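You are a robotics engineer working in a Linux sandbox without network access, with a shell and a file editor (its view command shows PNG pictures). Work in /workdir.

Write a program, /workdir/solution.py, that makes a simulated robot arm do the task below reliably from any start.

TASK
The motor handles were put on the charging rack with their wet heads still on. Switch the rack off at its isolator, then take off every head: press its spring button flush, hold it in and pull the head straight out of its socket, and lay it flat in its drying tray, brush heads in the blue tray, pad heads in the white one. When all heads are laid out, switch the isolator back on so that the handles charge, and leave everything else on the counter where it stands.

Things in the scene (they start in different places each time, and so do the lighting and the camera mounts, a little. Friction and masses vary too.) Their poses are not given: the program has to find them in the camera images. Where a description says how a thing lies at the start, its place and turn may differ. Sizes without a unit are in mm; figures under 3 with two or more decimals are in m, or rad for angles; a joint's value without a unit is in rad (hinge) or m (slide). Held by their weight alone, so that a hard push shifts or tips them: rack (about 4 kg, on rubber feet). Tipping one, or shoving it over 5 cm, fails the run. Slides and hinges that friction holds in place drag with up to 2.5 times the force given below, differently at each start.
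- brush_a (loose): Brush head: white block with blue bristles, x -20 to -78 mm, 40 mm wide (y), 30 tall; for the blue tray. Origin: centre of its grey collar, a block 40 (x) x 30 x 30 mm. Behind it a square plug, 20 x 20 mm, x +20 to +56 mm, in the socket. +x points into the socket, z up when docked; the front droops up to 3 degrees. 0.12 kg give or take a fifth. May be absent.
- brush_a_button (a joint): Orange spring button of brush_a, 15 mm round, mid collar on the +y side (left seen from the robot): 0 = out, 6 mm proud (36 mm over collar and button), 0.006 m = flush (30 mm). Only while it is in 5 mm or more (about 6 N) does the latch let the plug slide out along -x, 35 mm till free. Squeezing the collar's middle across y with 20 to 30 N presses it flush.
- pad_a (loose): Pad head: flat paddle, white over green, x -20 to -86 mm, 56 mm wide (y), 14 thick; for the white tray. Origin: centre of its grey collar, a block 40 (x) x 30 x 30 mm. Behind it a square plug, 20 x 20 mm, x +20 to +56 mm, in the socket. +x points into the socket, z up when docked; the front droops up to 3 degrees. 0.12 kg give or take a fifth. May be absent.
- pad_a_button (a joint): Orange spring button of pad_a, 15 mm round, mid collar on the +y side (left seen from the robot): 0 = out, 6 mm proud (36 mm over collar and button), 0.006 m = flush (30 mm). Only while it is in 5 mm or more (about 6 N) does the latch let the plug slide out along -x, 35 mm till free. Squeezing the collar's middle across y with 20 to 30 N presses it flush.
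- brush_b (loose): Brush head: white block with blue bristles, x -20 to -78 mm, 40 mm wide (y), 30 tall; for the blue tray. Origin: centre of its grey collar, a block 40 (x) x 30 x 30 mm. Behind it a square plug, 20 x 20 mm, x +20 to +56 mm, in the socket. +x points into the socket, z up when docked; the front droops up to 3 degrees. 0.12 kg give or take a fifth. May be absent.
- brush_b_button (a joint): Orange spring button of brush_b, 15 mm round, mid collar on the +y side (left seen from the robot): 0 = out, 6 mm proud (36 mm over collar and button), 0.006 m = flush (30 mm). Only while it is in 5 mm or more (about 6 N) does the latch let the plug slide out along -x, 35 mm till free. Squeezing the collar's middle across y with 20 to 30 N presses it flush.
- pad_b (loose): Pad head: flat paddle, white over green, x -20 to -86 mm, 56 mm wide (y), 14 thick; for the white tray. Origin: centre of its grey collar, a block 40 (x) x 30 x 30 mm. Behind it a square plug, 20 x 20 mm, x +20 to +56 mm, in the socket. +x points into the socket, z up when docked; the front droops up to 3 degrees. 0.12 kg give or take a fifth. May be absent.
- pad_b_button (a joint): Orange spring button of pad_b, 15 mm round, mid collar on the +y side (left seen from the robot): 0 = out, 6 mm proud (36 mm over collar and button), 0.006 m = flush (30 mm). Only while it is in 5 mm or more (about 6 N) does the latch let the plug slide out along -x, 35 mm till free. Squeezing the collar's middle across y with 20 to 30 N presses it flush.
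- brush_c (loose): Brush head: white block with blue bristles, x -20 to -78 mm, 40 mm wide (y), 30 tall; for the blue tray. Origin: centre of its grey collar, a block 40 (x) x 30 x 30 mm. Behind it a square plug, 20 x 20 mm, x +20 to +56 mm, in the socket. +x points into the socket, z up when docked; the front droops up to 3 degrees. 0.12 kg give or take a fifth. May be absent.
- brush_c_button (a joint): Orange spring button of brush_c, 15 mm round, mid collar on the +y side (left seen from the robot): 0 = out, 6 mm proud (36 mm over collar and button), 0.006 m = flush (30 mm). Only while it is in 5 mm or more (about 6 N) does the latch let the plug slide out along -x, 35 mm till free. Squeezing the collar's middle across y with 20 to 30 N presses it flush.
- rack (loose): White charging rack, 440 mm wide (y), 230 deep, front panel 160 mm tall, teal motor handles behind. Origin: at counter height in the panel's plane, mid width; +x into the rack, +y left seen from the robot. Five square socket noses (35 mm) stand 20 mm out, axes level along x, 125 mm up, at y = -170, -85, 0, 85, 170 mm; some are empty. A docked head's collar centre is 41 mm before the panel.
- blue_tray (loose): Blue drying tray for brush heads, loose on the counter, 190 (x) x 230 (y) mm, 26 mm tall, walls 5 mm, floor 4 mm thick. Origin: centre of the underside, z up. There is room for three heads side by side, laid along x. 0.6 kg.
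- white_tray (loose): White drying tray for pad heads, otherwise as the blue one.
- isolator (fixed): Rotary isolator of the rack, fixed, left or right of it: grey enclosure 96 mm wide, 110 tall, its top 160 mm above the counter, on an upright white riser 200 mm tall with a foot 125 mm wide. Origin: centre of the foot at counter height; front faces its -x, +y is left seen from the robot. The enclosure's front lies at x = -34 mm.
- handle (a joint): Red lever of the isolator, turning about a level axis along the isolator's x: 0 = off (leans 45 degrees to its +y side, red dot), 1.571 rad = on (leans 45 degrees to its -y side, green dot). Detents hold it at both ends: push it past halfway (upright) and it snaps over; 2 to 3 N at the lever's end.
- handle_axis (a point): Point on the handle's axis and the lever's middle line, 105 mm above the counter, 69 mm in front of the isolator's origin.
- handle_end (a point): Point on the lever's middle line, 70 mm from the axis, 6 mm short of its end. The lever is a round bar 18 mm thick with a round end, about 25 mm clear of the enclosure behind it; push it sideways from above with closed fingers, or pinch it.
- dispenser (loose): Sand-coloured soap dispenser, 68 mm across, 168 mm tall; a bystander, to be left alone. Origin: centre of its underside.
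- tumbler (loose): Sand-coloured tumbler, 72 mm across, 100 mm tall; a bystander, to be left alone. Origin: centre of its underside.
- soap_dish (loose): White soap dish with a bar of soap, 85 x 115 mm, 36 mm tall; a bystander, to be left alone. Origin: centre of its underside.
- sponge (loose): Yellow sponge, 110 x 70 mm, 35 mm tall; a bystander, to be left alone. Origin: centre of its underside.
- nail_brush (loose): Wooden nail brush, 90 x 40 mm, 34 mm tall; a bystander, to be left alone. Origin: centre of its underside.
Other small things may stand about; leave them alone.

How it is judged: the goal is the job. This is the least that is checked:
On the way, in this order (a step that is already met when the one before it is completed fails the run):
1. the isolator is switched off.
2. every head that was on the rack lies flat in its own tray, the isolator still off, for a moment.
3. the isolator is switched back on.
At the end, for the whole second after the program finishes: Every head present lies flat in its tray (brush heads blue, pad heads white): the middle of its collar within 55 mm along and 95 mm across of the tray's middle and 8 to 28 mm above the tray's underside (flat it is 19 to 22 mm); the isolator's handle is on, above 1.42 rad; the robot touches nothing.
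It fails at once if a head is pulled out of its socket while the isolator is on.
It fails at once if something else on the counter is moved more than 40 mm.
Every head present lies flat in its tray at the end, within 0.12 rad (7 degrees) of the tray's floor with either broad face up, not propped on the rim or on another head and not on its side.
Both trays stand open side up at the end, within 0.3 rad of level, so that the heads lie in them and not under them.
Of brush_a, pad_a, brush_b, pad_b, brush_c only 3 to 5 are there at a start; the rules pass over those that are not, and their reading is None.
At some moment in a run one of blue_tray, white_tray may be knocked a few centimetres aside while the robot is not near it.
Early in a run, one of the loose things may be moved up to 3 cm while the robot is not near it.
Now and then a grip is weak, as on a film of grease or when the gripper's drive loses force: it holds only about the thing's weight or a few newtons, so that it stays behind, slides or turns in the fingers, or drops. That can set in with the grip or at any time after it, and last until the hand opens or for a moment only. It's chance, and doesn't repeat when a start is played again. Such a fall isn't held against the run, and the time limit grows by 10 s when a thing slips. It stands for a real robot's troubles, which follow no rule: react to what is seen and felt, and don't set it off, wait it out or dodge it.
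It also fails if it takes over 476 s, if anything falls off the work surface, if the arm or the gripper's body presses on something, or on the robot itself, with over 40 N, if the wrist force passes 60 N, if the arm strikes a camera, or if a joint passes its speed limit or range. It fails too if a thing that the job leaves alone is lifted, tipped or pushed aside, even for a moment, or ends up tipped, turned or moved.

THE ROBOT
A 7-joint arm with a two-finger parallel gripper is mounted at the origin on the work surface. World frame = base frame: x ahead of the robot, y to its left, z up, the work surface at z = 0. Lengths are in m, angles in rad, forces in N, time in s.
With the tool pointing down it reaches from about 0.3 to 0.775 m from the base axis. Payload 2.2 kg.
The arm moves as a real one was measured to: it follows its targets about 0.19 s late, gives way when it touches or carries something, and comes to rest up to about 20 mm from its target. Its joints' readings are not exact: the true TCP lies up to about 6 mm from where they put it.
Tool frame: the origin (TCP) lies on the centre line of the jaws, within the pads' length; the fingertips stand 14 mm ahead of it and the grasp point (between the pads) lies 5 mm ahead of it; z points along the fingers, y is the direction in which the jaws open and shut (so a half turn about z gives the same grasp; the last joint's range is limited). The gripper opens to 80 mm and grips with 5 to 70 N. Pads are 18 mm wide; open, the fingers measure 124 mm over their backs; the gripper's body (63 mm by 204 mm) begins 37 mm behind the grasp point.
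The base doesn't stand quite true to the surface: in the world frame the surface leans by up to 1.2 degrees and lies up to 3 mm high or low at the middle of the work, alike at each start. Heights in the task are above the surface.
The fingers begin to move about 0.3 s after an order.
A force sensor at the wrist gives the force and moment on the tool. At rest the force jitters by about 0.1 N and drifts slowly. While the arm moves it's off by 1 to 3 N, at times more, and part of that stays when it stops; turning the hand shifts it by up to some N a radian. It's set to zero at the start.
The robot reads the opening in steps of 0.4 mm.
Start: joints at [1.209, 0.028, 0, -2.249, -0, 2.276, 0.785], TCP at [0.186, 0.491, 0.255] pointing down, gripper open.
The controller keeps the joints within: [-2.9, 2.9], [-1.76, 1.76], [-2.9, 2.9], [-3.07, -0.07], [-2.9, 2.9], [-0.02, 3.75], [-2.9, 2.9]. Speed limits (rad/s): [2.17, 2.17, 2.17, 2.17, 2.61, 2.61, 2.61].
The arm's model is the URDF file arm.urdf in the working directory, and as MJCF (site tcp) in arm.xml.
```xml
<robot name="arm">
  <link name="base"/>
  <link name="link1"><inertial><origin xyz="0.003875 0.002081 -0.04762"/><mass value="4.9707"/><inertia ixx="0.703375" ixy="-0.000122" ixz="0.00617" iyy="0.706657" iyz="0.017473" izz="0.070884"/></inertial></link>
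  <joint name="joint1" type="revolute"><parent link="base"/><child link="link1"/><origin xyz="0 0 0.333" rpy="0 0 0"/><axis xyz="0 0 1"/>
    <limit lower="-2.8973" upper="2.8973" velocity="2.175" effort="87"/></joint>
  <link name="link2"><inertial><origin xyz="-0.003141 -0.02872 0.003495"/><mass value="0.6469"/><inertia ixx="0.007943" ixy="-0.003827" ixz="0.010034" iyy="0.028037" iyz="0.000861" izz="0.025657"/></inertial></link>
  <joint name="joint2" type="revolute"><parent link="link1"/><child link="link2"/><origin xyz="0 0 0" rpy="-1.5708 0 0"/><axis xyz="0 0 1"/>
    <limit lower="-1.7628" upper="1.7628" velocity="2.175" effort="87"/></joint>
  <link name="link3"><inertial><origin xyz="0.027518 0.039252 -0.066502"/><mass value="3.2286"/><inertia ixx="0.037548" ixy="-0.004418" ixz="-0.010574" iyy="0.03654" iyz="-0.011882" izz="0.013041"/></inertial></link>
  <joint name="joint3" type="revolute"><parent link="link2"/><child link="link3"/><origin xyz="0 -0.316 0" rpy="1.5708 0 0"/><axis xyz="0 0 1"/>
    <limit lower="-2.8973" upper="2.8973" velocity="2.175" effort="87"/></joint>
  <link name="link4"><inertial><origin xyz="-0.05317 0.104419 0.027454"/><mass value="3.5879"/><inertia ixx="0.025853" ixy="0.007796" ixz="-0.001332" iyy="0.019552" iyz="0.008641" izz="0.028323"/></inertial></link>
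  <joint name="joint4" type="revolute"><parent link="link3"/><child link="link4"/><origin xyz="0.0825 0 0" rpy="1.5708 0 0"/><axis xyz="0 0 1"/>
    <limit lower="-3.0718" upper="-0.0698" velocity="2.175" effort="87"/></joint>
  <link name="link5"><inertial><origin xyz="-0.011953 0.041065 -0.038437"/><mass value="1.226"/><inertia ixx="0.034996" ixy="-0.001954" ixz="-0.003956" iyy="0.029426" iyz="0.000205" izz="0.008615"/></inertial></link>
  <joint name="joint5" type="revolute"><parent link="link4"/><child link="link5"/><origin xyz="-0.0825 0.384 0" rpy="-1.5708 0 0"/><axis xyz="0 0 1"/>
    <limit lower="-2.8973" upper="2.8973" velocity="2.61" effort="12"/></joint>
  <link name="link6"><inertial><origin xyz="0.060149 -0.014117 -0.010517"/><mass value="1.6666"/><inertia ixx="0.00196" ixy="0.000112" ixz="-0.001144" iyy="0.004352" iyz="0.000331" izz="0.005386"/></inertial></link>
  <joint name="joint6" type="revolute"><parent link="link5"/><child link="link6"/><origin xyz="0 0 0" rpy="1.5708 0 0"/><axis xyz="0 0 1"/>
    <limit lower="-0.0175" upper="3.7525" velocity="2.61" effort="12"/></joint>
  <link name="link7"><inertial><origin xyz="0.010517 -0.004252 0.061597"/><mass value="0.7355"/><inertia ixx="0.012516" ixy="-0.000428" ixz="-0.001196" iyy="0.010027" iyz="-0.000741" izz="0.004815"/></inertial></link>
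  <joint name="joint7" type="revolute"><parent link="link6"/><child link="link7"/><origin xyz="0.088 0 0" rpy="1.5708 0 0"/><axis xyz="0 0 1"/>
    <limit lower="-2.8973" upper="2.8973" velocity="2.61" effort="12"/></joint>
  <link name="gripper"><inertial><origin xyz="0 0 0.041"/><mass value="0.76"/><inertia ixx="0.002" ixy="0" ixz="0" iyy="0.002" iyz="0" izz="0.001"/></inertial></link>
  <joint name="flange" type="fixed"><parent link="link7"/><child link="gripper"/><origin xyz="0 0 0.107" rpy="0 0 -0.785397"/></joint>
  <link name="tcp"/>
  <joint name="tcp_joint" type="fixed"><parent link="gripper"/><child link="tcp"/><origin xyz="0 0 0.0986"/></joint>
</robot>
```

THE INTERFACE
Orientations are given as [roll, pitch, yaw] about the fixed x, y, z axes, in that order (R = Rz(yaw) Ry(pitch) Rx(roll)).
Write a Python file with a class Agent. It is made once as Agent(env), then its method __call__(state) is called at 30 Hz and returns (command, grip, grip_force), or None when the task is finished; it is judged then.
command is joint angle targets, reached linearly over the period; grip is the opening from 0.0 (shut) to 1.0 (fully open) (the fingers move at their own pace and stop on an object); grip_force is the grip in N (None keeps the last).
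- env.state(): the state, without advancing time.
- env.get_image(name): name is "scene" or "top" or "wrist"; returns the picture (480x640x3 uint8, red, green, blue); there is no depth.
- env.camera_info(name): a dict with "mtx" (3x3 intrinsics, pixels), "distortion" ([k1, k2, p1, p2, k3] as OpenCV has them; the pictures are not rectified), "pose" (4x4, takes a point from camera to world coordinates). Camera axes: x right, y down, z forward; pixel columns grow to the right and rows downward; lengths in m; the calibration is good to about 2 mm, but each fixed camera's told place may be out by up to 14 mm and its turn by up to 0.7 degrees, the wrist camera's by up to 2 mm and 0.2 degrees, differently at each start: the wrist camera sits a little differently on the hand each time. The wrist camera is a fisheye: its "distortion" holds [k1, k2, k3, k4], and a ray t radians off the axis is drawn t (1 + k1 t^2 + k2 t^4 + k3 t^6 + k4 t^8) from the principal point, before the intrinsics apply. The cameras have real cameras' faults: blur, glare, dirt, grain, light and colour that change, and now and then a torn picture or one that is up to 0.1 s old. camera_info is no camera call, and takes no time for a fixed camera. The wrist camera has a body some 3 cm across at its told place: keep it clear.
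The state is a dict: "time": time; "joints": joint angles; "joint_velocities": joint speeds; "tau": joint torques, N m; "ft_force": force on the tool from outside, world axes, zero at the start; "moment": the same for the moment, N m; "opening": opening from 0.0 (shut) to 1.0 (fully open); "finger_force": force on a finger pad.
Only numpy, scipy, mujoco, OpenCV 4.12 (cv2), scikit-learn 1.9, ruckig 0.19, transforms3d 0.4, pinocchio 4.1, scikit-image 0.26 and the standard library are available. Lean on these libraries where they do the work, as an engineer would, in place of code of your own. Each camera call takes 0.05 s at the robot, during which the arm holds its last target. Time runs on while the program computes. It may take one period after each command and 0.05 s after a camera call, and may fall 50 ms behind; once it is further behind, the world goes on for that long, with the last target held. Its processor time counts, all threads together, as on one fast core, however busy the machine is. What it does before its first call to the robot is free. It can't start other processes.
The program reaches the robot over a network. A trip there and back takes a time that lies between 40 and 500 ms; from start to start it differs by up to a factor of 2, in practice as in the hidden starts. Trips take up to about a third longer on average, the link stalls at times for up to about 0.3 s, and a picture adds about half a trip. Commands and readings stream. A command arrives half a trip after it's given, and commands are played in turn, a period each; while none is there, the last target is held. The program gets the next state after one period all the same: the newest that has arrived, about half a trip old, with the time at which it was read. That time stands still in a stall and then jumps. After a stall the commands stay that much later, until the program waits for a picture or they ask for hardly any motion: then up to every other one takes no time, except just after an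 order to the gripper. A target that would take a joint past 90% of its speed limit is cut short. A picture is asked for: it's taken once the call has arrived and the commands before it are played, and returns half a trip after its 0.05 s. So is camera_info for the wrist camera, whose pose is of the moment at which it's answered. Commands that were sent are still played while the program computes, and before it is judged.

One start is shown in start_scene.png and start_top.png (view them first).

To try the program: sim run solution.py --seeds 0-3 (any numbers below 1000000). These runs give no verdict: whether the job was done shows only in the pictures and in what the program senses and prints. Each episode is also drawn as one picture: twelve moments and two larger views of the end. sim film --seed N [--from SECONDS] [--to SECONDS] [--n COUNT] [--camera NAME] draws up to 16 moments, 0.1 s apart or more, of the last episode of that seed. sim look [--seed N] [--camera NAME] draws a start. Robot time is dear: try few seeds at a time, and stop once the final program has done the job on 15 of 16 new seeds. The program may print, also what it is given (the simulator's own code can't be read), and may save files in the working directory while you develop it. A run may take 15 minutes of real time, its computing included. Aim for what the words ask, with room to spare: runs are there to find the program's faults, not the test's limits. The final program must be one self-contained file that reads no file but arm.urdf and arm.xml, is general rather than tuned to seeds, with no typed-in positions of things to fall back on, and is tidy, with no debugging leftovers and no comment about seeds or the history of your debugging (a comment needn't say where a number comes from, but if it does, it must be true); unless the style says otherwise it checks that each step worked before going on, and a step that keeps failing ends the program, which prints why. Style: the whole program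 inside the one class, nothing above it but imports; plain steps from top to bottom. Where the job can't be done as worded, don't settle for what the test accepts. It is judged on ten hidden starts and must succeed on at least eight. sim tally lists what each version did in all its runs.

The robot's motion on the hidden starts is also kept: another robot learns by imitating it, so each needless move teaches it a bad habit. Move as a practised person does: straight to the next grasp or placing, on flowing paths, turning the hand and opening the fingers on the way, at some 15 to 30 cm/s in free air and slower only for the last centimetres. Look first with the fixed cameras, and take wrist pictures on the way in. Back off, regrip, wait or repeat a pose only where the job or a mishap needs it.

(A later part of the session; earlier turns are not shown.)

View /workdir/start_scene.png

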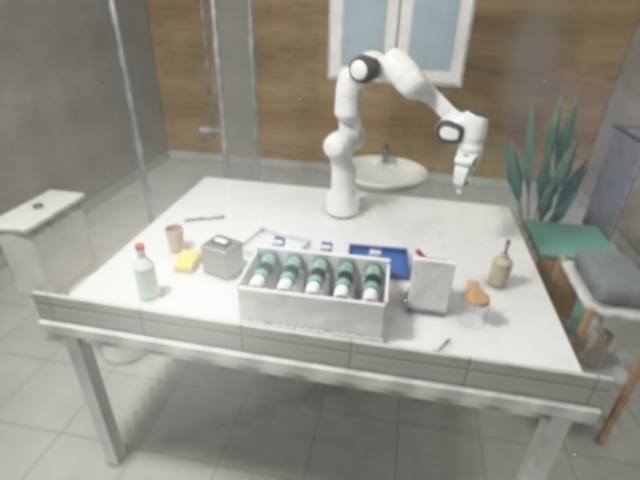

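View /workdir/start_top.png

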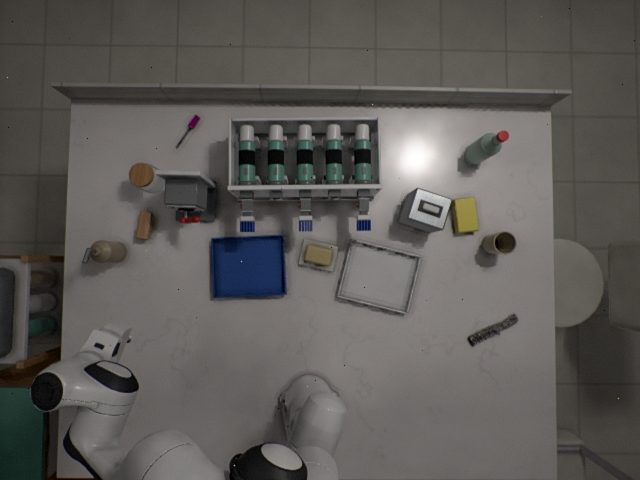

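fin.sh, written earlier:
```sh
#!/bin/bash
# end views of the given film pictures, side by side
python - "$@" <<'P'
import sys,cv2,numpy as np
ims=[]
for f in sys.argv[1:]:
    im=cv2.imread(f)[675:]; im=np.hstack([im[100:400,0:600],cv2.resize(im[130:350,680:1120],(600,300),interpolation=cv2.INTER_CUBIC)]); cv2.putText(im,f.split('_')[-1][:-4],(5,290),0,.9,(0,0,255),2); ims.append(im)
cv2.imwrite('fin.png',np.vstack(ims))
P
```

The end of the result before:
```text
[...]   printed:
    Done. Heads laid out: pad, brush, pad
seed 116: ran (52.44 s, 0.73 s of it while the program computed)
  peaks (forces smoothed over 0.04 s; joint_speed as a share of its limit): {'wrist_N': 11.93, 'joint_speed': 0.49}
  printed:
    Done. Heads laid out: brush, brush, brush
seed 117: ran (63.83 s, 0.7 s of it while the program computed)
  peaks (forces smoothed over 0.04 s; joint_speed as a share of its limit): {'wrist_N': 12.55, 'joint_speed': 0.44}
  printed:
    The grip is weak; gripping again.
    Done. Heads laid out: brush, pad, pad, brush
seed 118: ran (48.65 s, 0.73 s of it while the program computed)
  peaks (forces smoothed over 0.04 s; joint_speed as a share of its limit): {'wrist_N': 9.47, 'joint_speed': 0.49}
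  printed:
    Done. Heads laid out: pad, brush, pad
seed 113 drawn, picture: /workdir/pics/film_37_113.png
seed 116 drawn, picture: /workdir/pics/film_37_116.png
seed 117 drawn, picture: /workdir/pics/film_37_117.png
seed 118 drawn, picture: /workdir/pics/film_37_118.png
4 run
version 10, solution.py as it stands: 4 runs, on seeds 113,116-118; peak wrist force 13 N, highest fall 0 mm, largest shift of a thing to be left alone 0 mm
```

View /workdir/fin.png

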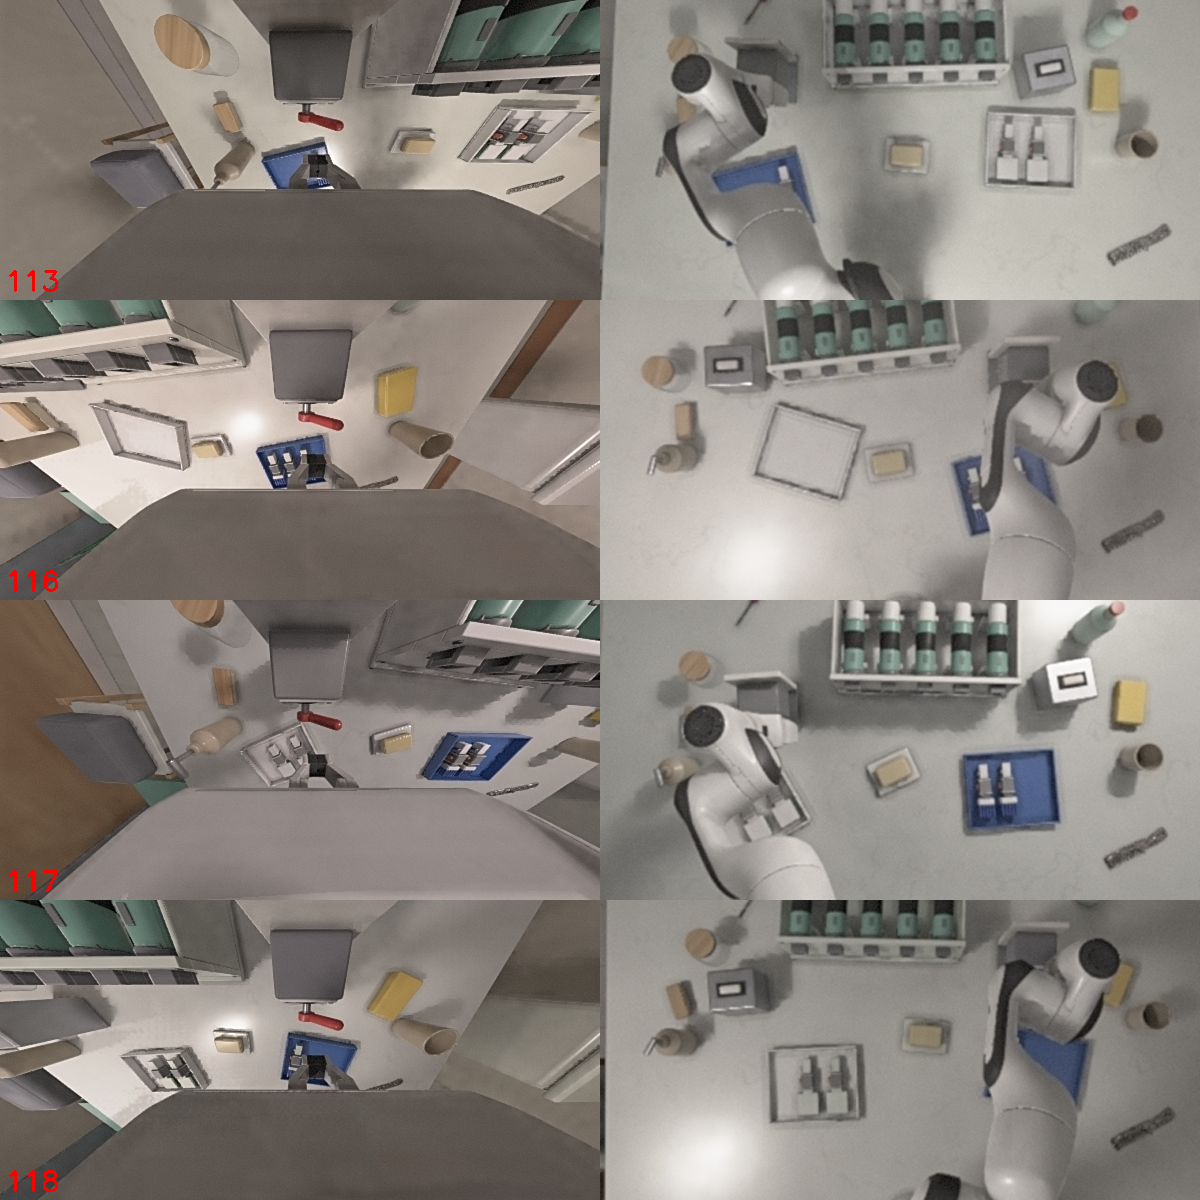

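```bash
cd /workdir && sim run solution.py --seeds 119-122 | tee out.txt; ./fin.sh $(grep -o '/workdir/pics.*' out.txt); sim tally | tail -1
```

View /workdir/fin.png

```text
seed 119: ran (48.86 s, 0.65 s of it while the program computed)
  peaks (forces smoothed over 0.04 s; joint_speed as a share of its limit): {'wrist_N': 10.34, 'joint_speed': 0.46}
  printed:
    Done. Heads laid out: brush, brush, brush
seed 120: ran (73.26 s, 0.9 s of it while the program computed)
  peaks (forces smoothed over 0.04 s; joint_speed as a share of its limit): {'wrist_N': 11.52, 'joint_speed': 0.48}
  printed:
    Done. Heads laid out: pad, pad, brush, brush, brush
seed 121: ran (60.23 s, 0.88 s of it while the program computed)
  peaks (forces smoothed over 0.04 s; joint_speed as a share of its limit): {'wrist_N': 9.35, 'joint_speed': 0.5}
  printed:
    Done. Heads laid out: brush, brush, brush, pad
seed 122: ran (49.09 s, 0.6 s of it while the program computed)
  peaks (forces smoothed over 0.04 s; joint_speed as a share of its limit): {'wrist_N': 10.62, 'joint_speed': 0.48}
  printed:
    Done. Heads laid out: brush, pad, brush
seed 119 drawn, picture: /workdir/pics/film_41_119.png
seed 120 drawn, picture: /workdir/pics/film_41_120.png
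seed 121 drawn, picture: /workdir/pics/film_41_121.png
seed 122 drawn, picture: /workdir/pics/film_41_122.png
4 run
version 10, solution.py as it stands: 8 runs, on seeds 113,116-122; peak wrist force 13 N, highest fall 1 mm, largest shift of a thing to be left alone 4 mm
```

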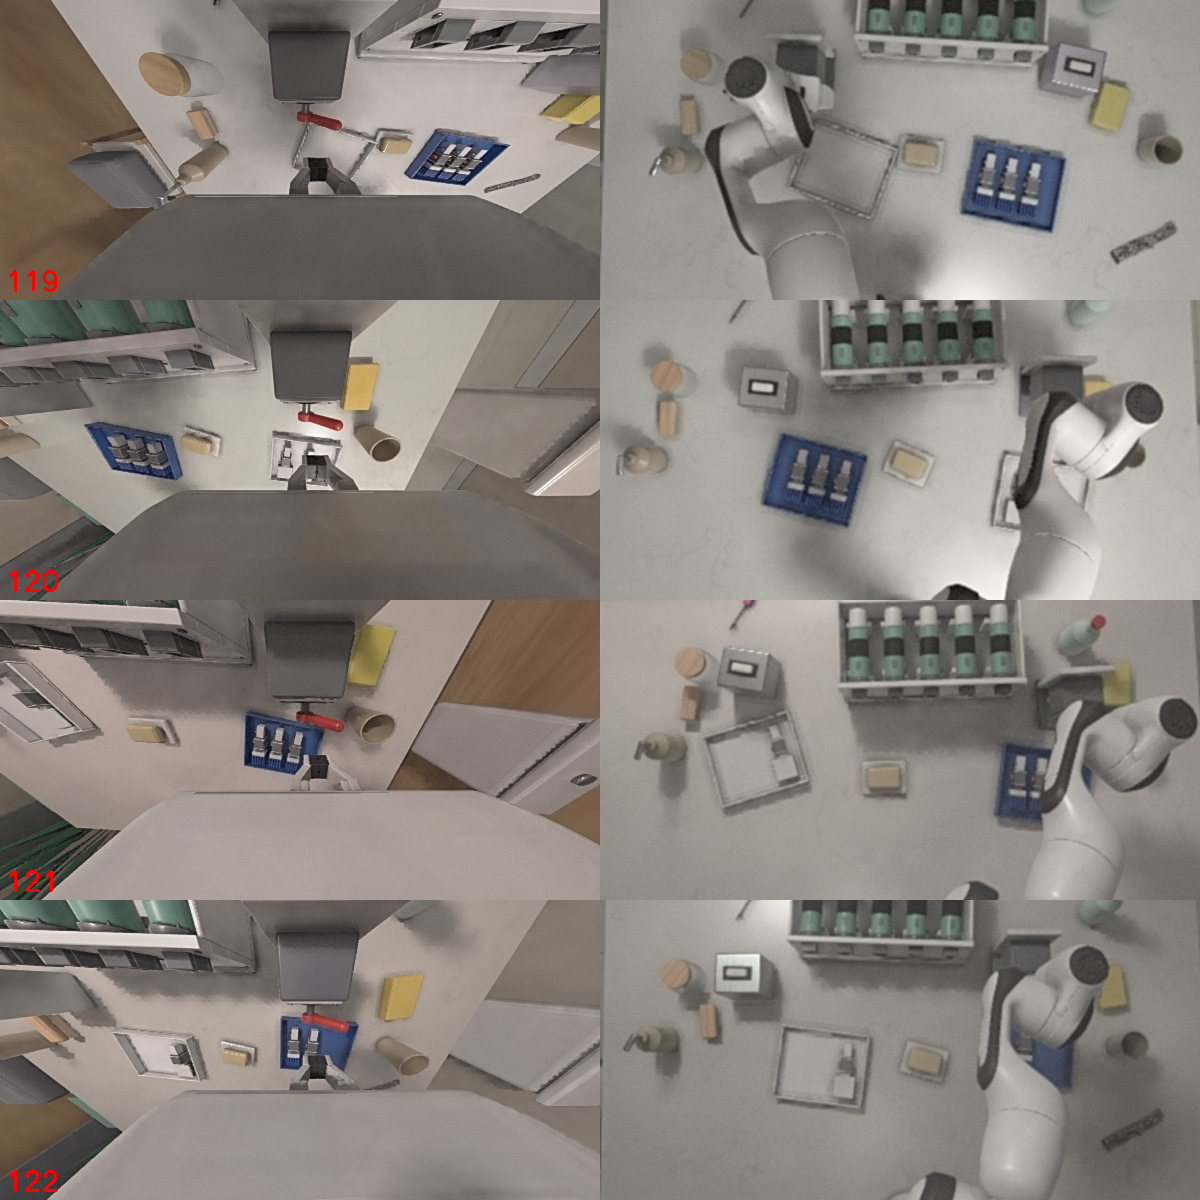

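```bash
cd /workdir && sim film --seed 119 --from 0 --to 48 --n 16 --camera top; for s in 119 120 121 122; do sim film --seed $s --from 0 --to 200 --n 2 --camera top; done; python -c "
import cv2,glob
for f in sorted(glob.glob('pics/part*')): print(f,cv2.imread(f).shape)"
```

```text
picture: /workdir/pics/part_1_119.png
picture: /workdir/pics/part_2_119.png
picture: /workdir/pics/part_3_120.png
picture: /workdir/pics/part_4_121.png
picture: /workdir/pics/part_5_122.png
pics/part_0_10.png (900, 1200, 3)
pics/part_1_119.png (900, 1200, 3)
pics/part_2_119.png (450, 1200, 3)
pics/part_3_120.png (450, 1200, 3)
pics/part_4_121.png (450, 1200, 3)
pics/part_5_122.png (450, 1200, 3)
```

```bash
cd /workdir && python - <<'P'
import cv2,numpy as np,glob
o=[]
for f in ['pics/part_2_119.png','pics/part_3_120.png','pics/part_4_121.png','pics/part_5_122.png']:
    im=cv2.imread(f); a,b=[cv2.cvtColor(x,6).astype('f') for x in (im[:,:600],im[:,600:])]; b*=np.median(a)/np.median(b)
    o.append(cv2.resize(np.clip(128+2*cv2.GaussianBlur(b-a,(0,0),.6),0,255).astype('uint8')[90:350,70:530],None,fx=2,fy=2,interpolation=cv2.INTER_CUBIC))
cv2.imwrite('m.png',np.vstack([np.hstack(o[:2]),np.hstack(o[2:])]))
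P
```

View /workdir/m.png

View /workdir/pics/part_1_119.png

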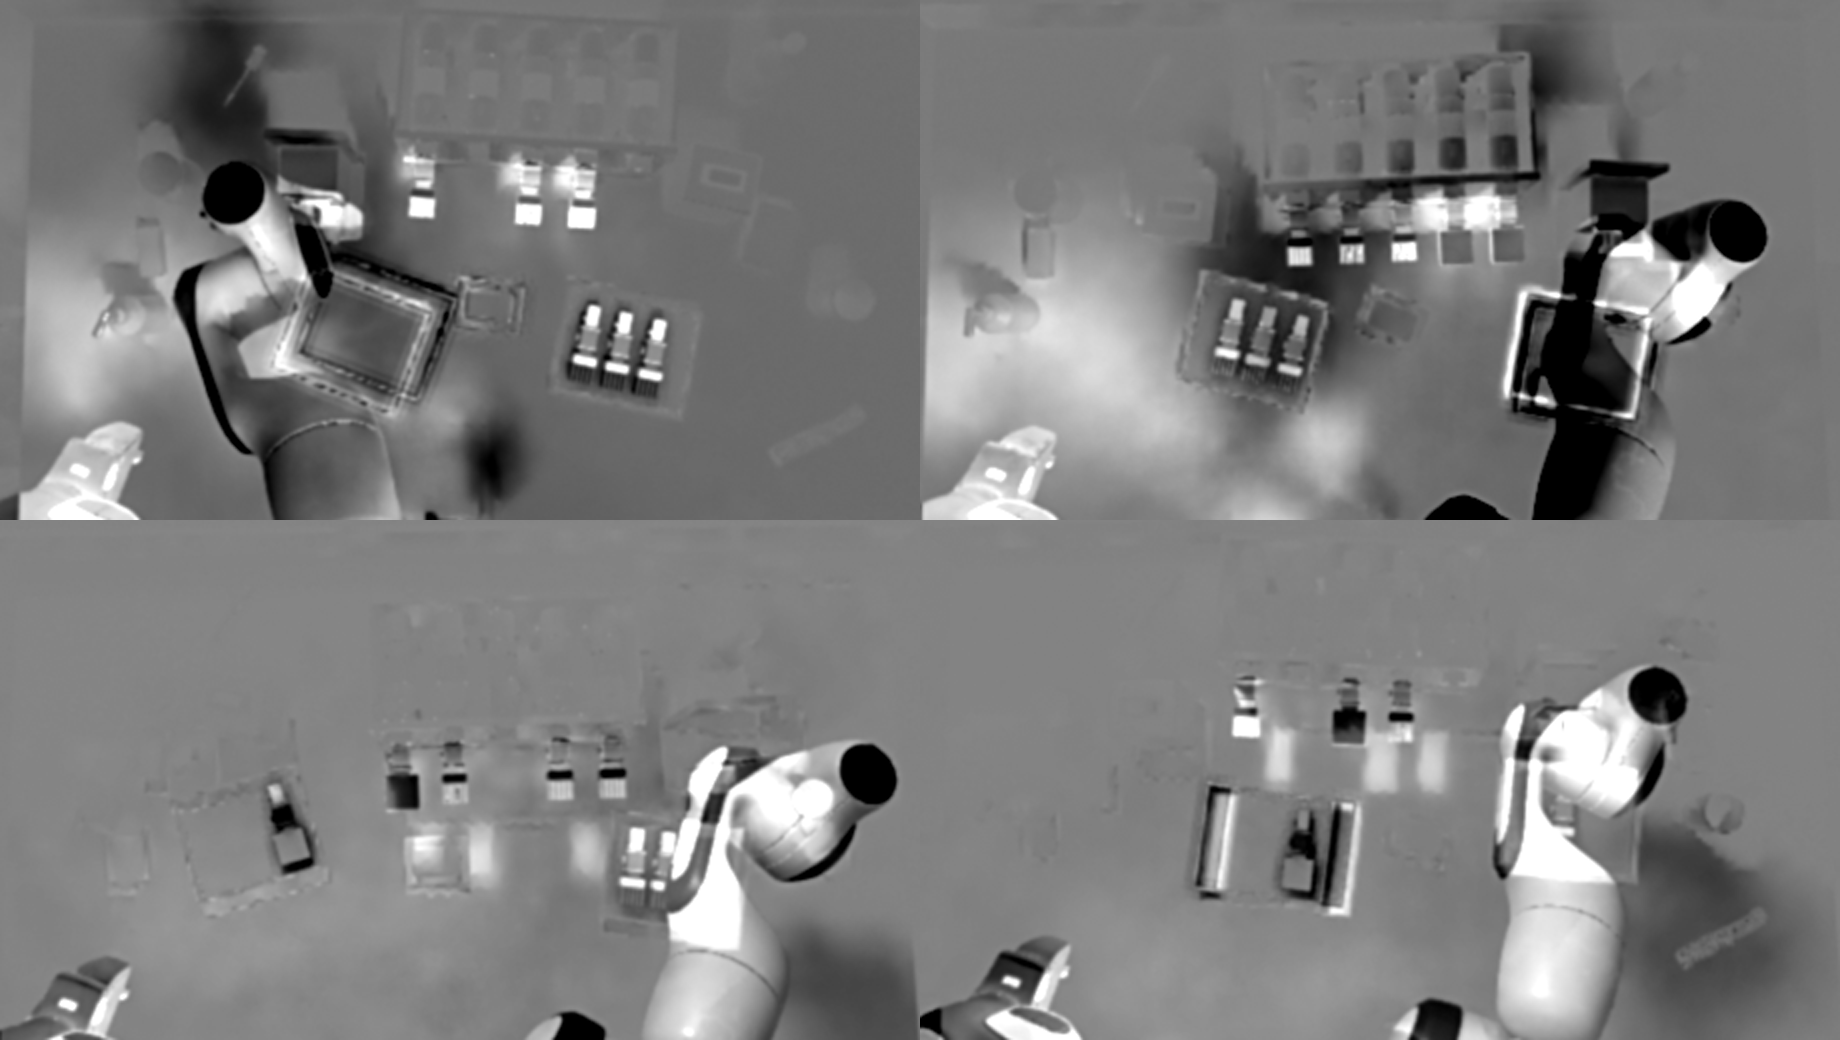

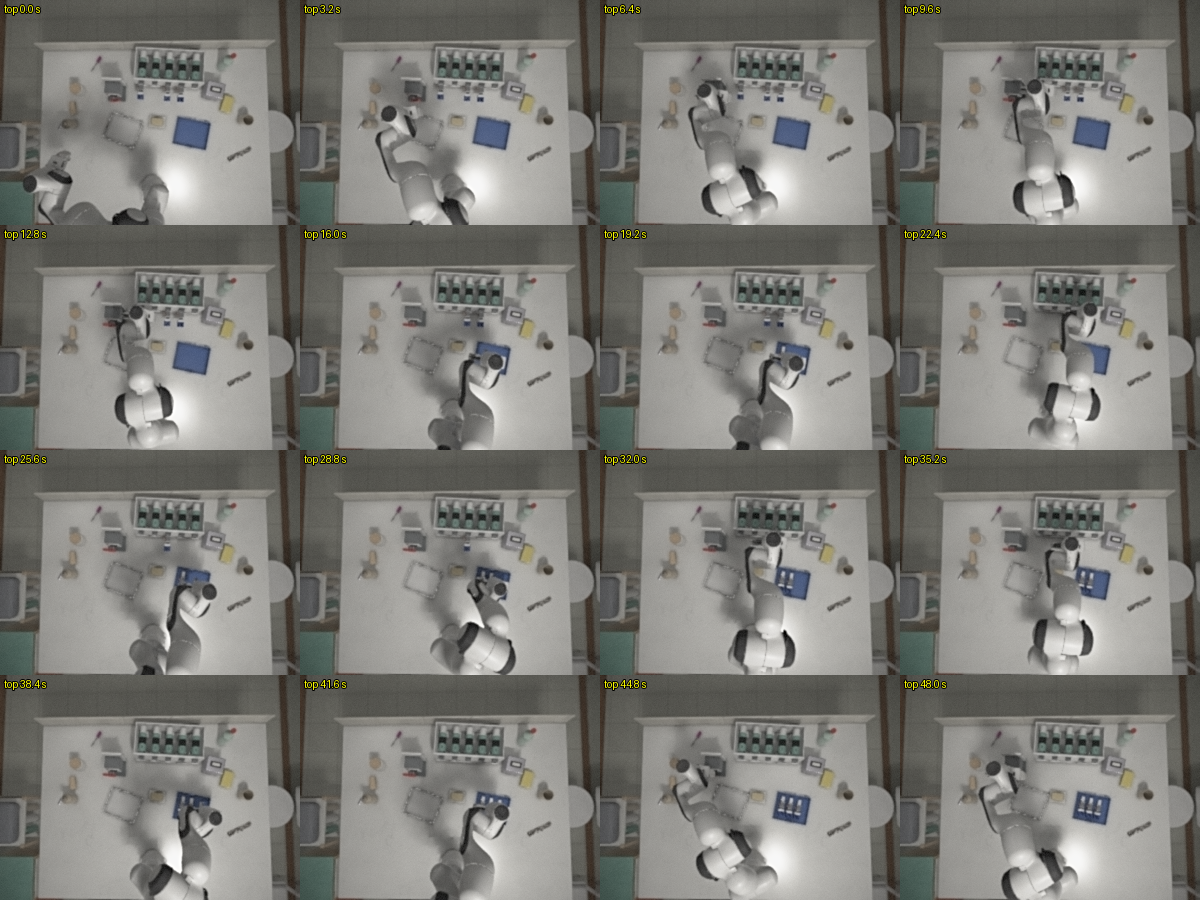

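```bash
cd /workdir && sim run solution.py --seeds 123-127 | tee out.txt; ./fin.sh $(grep -o '/workdir/pics.*' out.txt); sim tally | tail -1
```

View /workdir/fin.png

```text
seed 123: ran (47.93 s, 0.78 s of it while the program computed)
  peaks (forces smoothed over 0.04 s; joint_speed as a share of its limit): {'wrist_N': 8.02, 'joint_speed': 0.44}
  printed:
    Done. Heads laid out: pad, brush, brush
seed 124: ran (49.22 s, 0.73 s of it while the program computed)
  peaks (forces smoothed over 0.04 s; joint_speed as a share of its limit): {'wrist_N': 8.95, 'joint_speed': 0.47}
  printed:
    Done. Heads laid out: brush, pad, brush
seed 125: ran (74.28 s, 0.77 s of it while the program computed)
  peaks (forces smoothed over 0.04 s; joint_speed as a share of its limit): {'wrist_N': 7.76, 'joint_speed': 0.5}
  printed:
    The grip is weak; gripping again.
    Done. Heads laid out: brush, brush, brush, pad, pad
seed 126: ran (47.56 s, 0.62 s of it while the program computed)
  peaks (forces smoothed over 0.04 s; joint_speed as a share of its limit): {'wrist_N': 9.53, 'joint_speed': 0.49}
  printed:
    Done. Heads laid out: pad, brush, brush
seed 127: ran (58.6 s, 0.76 s of it while the program computed)
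  peaks (forces smoothed over 0.04 s; joint_speed as a share of its limit): {'wrist_N': 7.38, 'joint_speed': 0.48}
  printed:
    Done. Heads laid out: pad, brush, brush, pad
seed 123 drawn, picture: /workdir/pics/film_46_123.png
seed 124 drawn, picture: /workdir/pics/film_46_124.png
seed 125 drawn, picture: /workdir/pics/film_46_125.png
seed 126 drawn, picture: /workdir/pics/film_46_126.png
seed 127 drawn, picture: /workdir/pics/film_46_127.png
5 run
version 10, solution.py as it stands: 13 runs, on seeds 113,116-127; peak wrist force 13 N, highest fall 1 mm, largest shift of a thing to be left alone 4 mm
```

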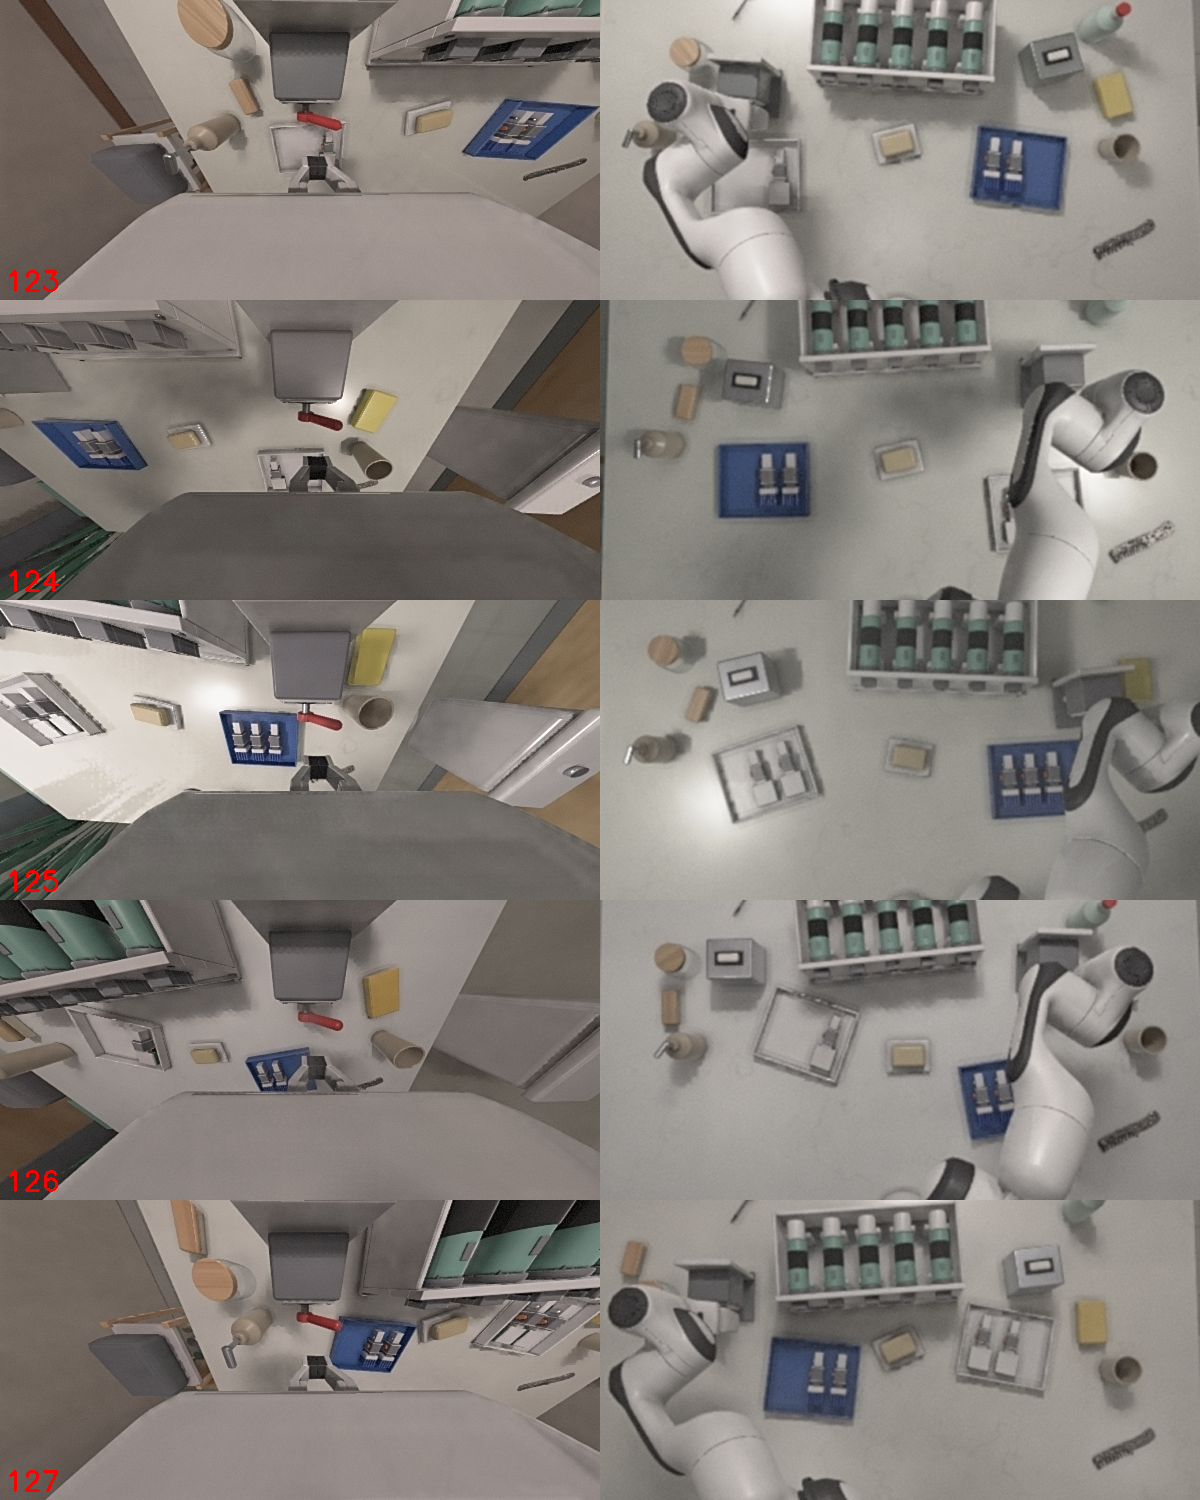

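```bash
cd /workdir && sim run solution.py --seeds 128-131 | tee out.txt; ./fin.sh $(grep -o '/workdir/pics.*' out.txt); sim tally | tail -3
```

View /workdir/fin.png

```text
seed 128: ran (58.92 s, 0.97 s of it while the program computed)
  peaks (forces smoothed over 0.04 s; joint_speed as a share of its limit): {'wrist_N': 7.84, 'joint_speed': 0.53}
  printed:
    Done. Heads laid out: brush, pad, pad, brush
seed 129: ran (61.29 s, 0.97 s of it while the program computed)
  peaks (forces smoothed over 0.04 s; joint_speed as a share of its limit): {'wrist_N': 9.44, 'joint_speed': 0.44}
  printed:
    Done. Heads laid out: brush, pad, pad, brush
seed 130: ran (57.77 s, 0.87 s of it while the program computed)
  peaks (forces smoothed over 0.04 s; joint_speed as a share of its limit): {'wrist_N': 12.94, 'joint_speed': 0.48}
  printed:
    Done. Heads laid out: pad, brush, pad, brush
seed 131: ran (71.02 s, 1.06 s of it while the program computed)
  peaks (forces smoothed over 0.04 s; joint_speed as a share of its limit): {'wrist_N': 12.32, 'joint_speed': 0.43}
  printed:
    Done. Heads laid out: brush, brush, pad, pad, brush
seed 128 drawn, picture: /workdir/pics/film_50_128.png
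seed 129 drawn, picture: /workdir/pics/film_50_129.png
seed 130 drawn, picture: /workdir/pics/film_50_130.png
seed 131 drawn, picture: /workdir/pics/film_50_131.png
4 run
version 8, dev.py: 5 runs, on seeds 100-103,113; peak wrist force 12 N, highest fall 0 mm, largest shift of a thing to be left alone 0 mm
version 9, solution.py: 12 runs, on seeds 104-115; peak wrist force 14 N, highest fall 1 mm, largest shift of a thing to be left alone 0 mm
version 10, solution.py as it stands: 17 runs, on seeds 113,116-131; peak wrist force 13 N, highest fall 1 mm, largest shift of a thing to be left alone 4 mm
```

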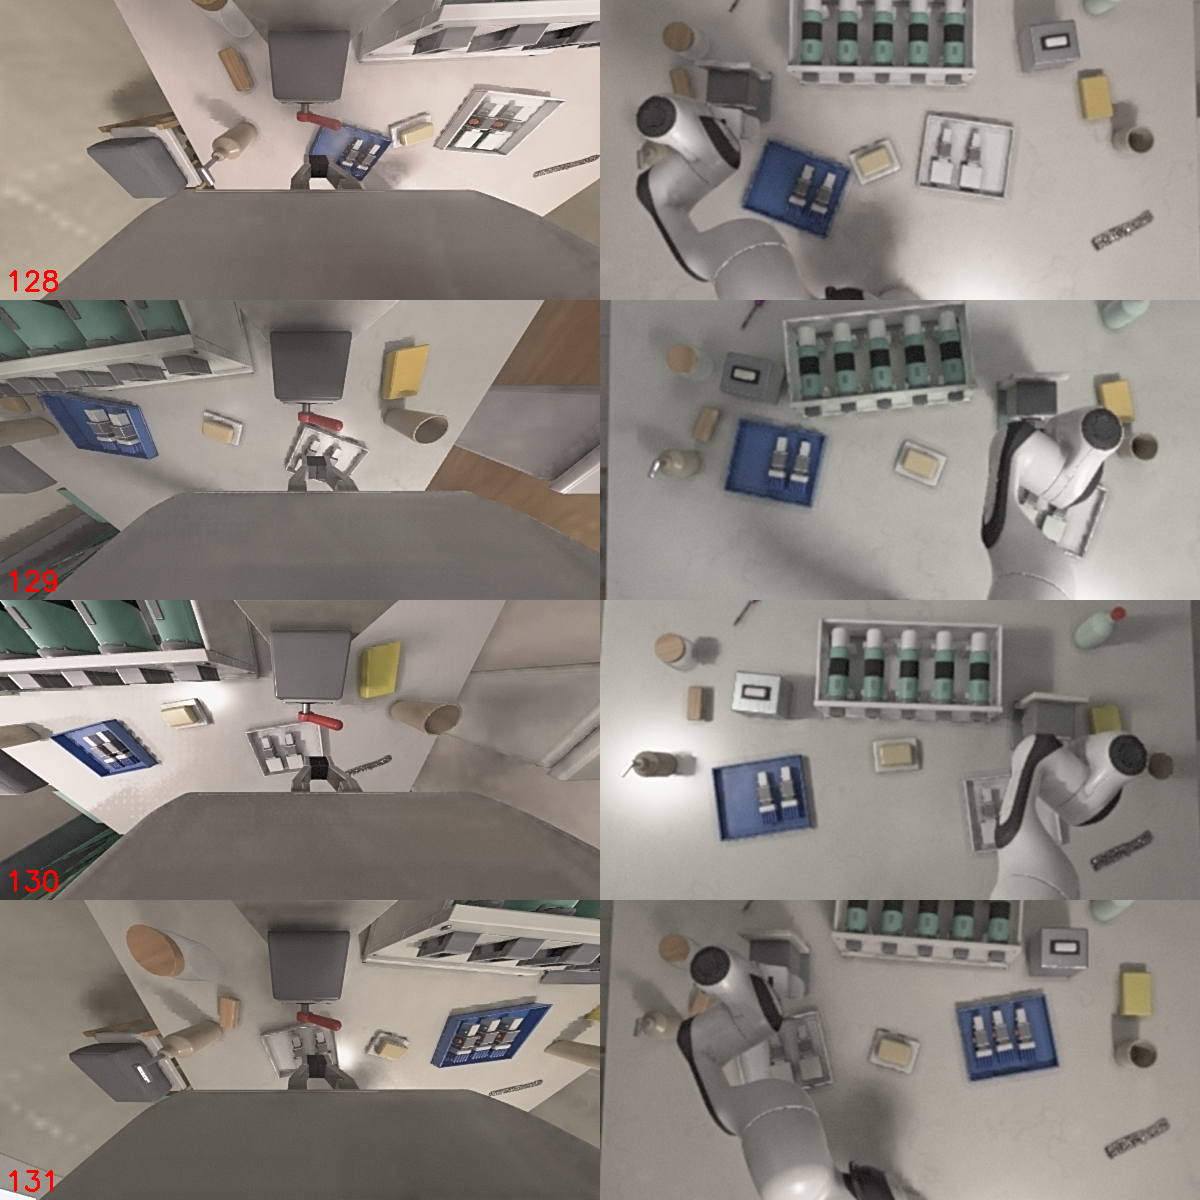

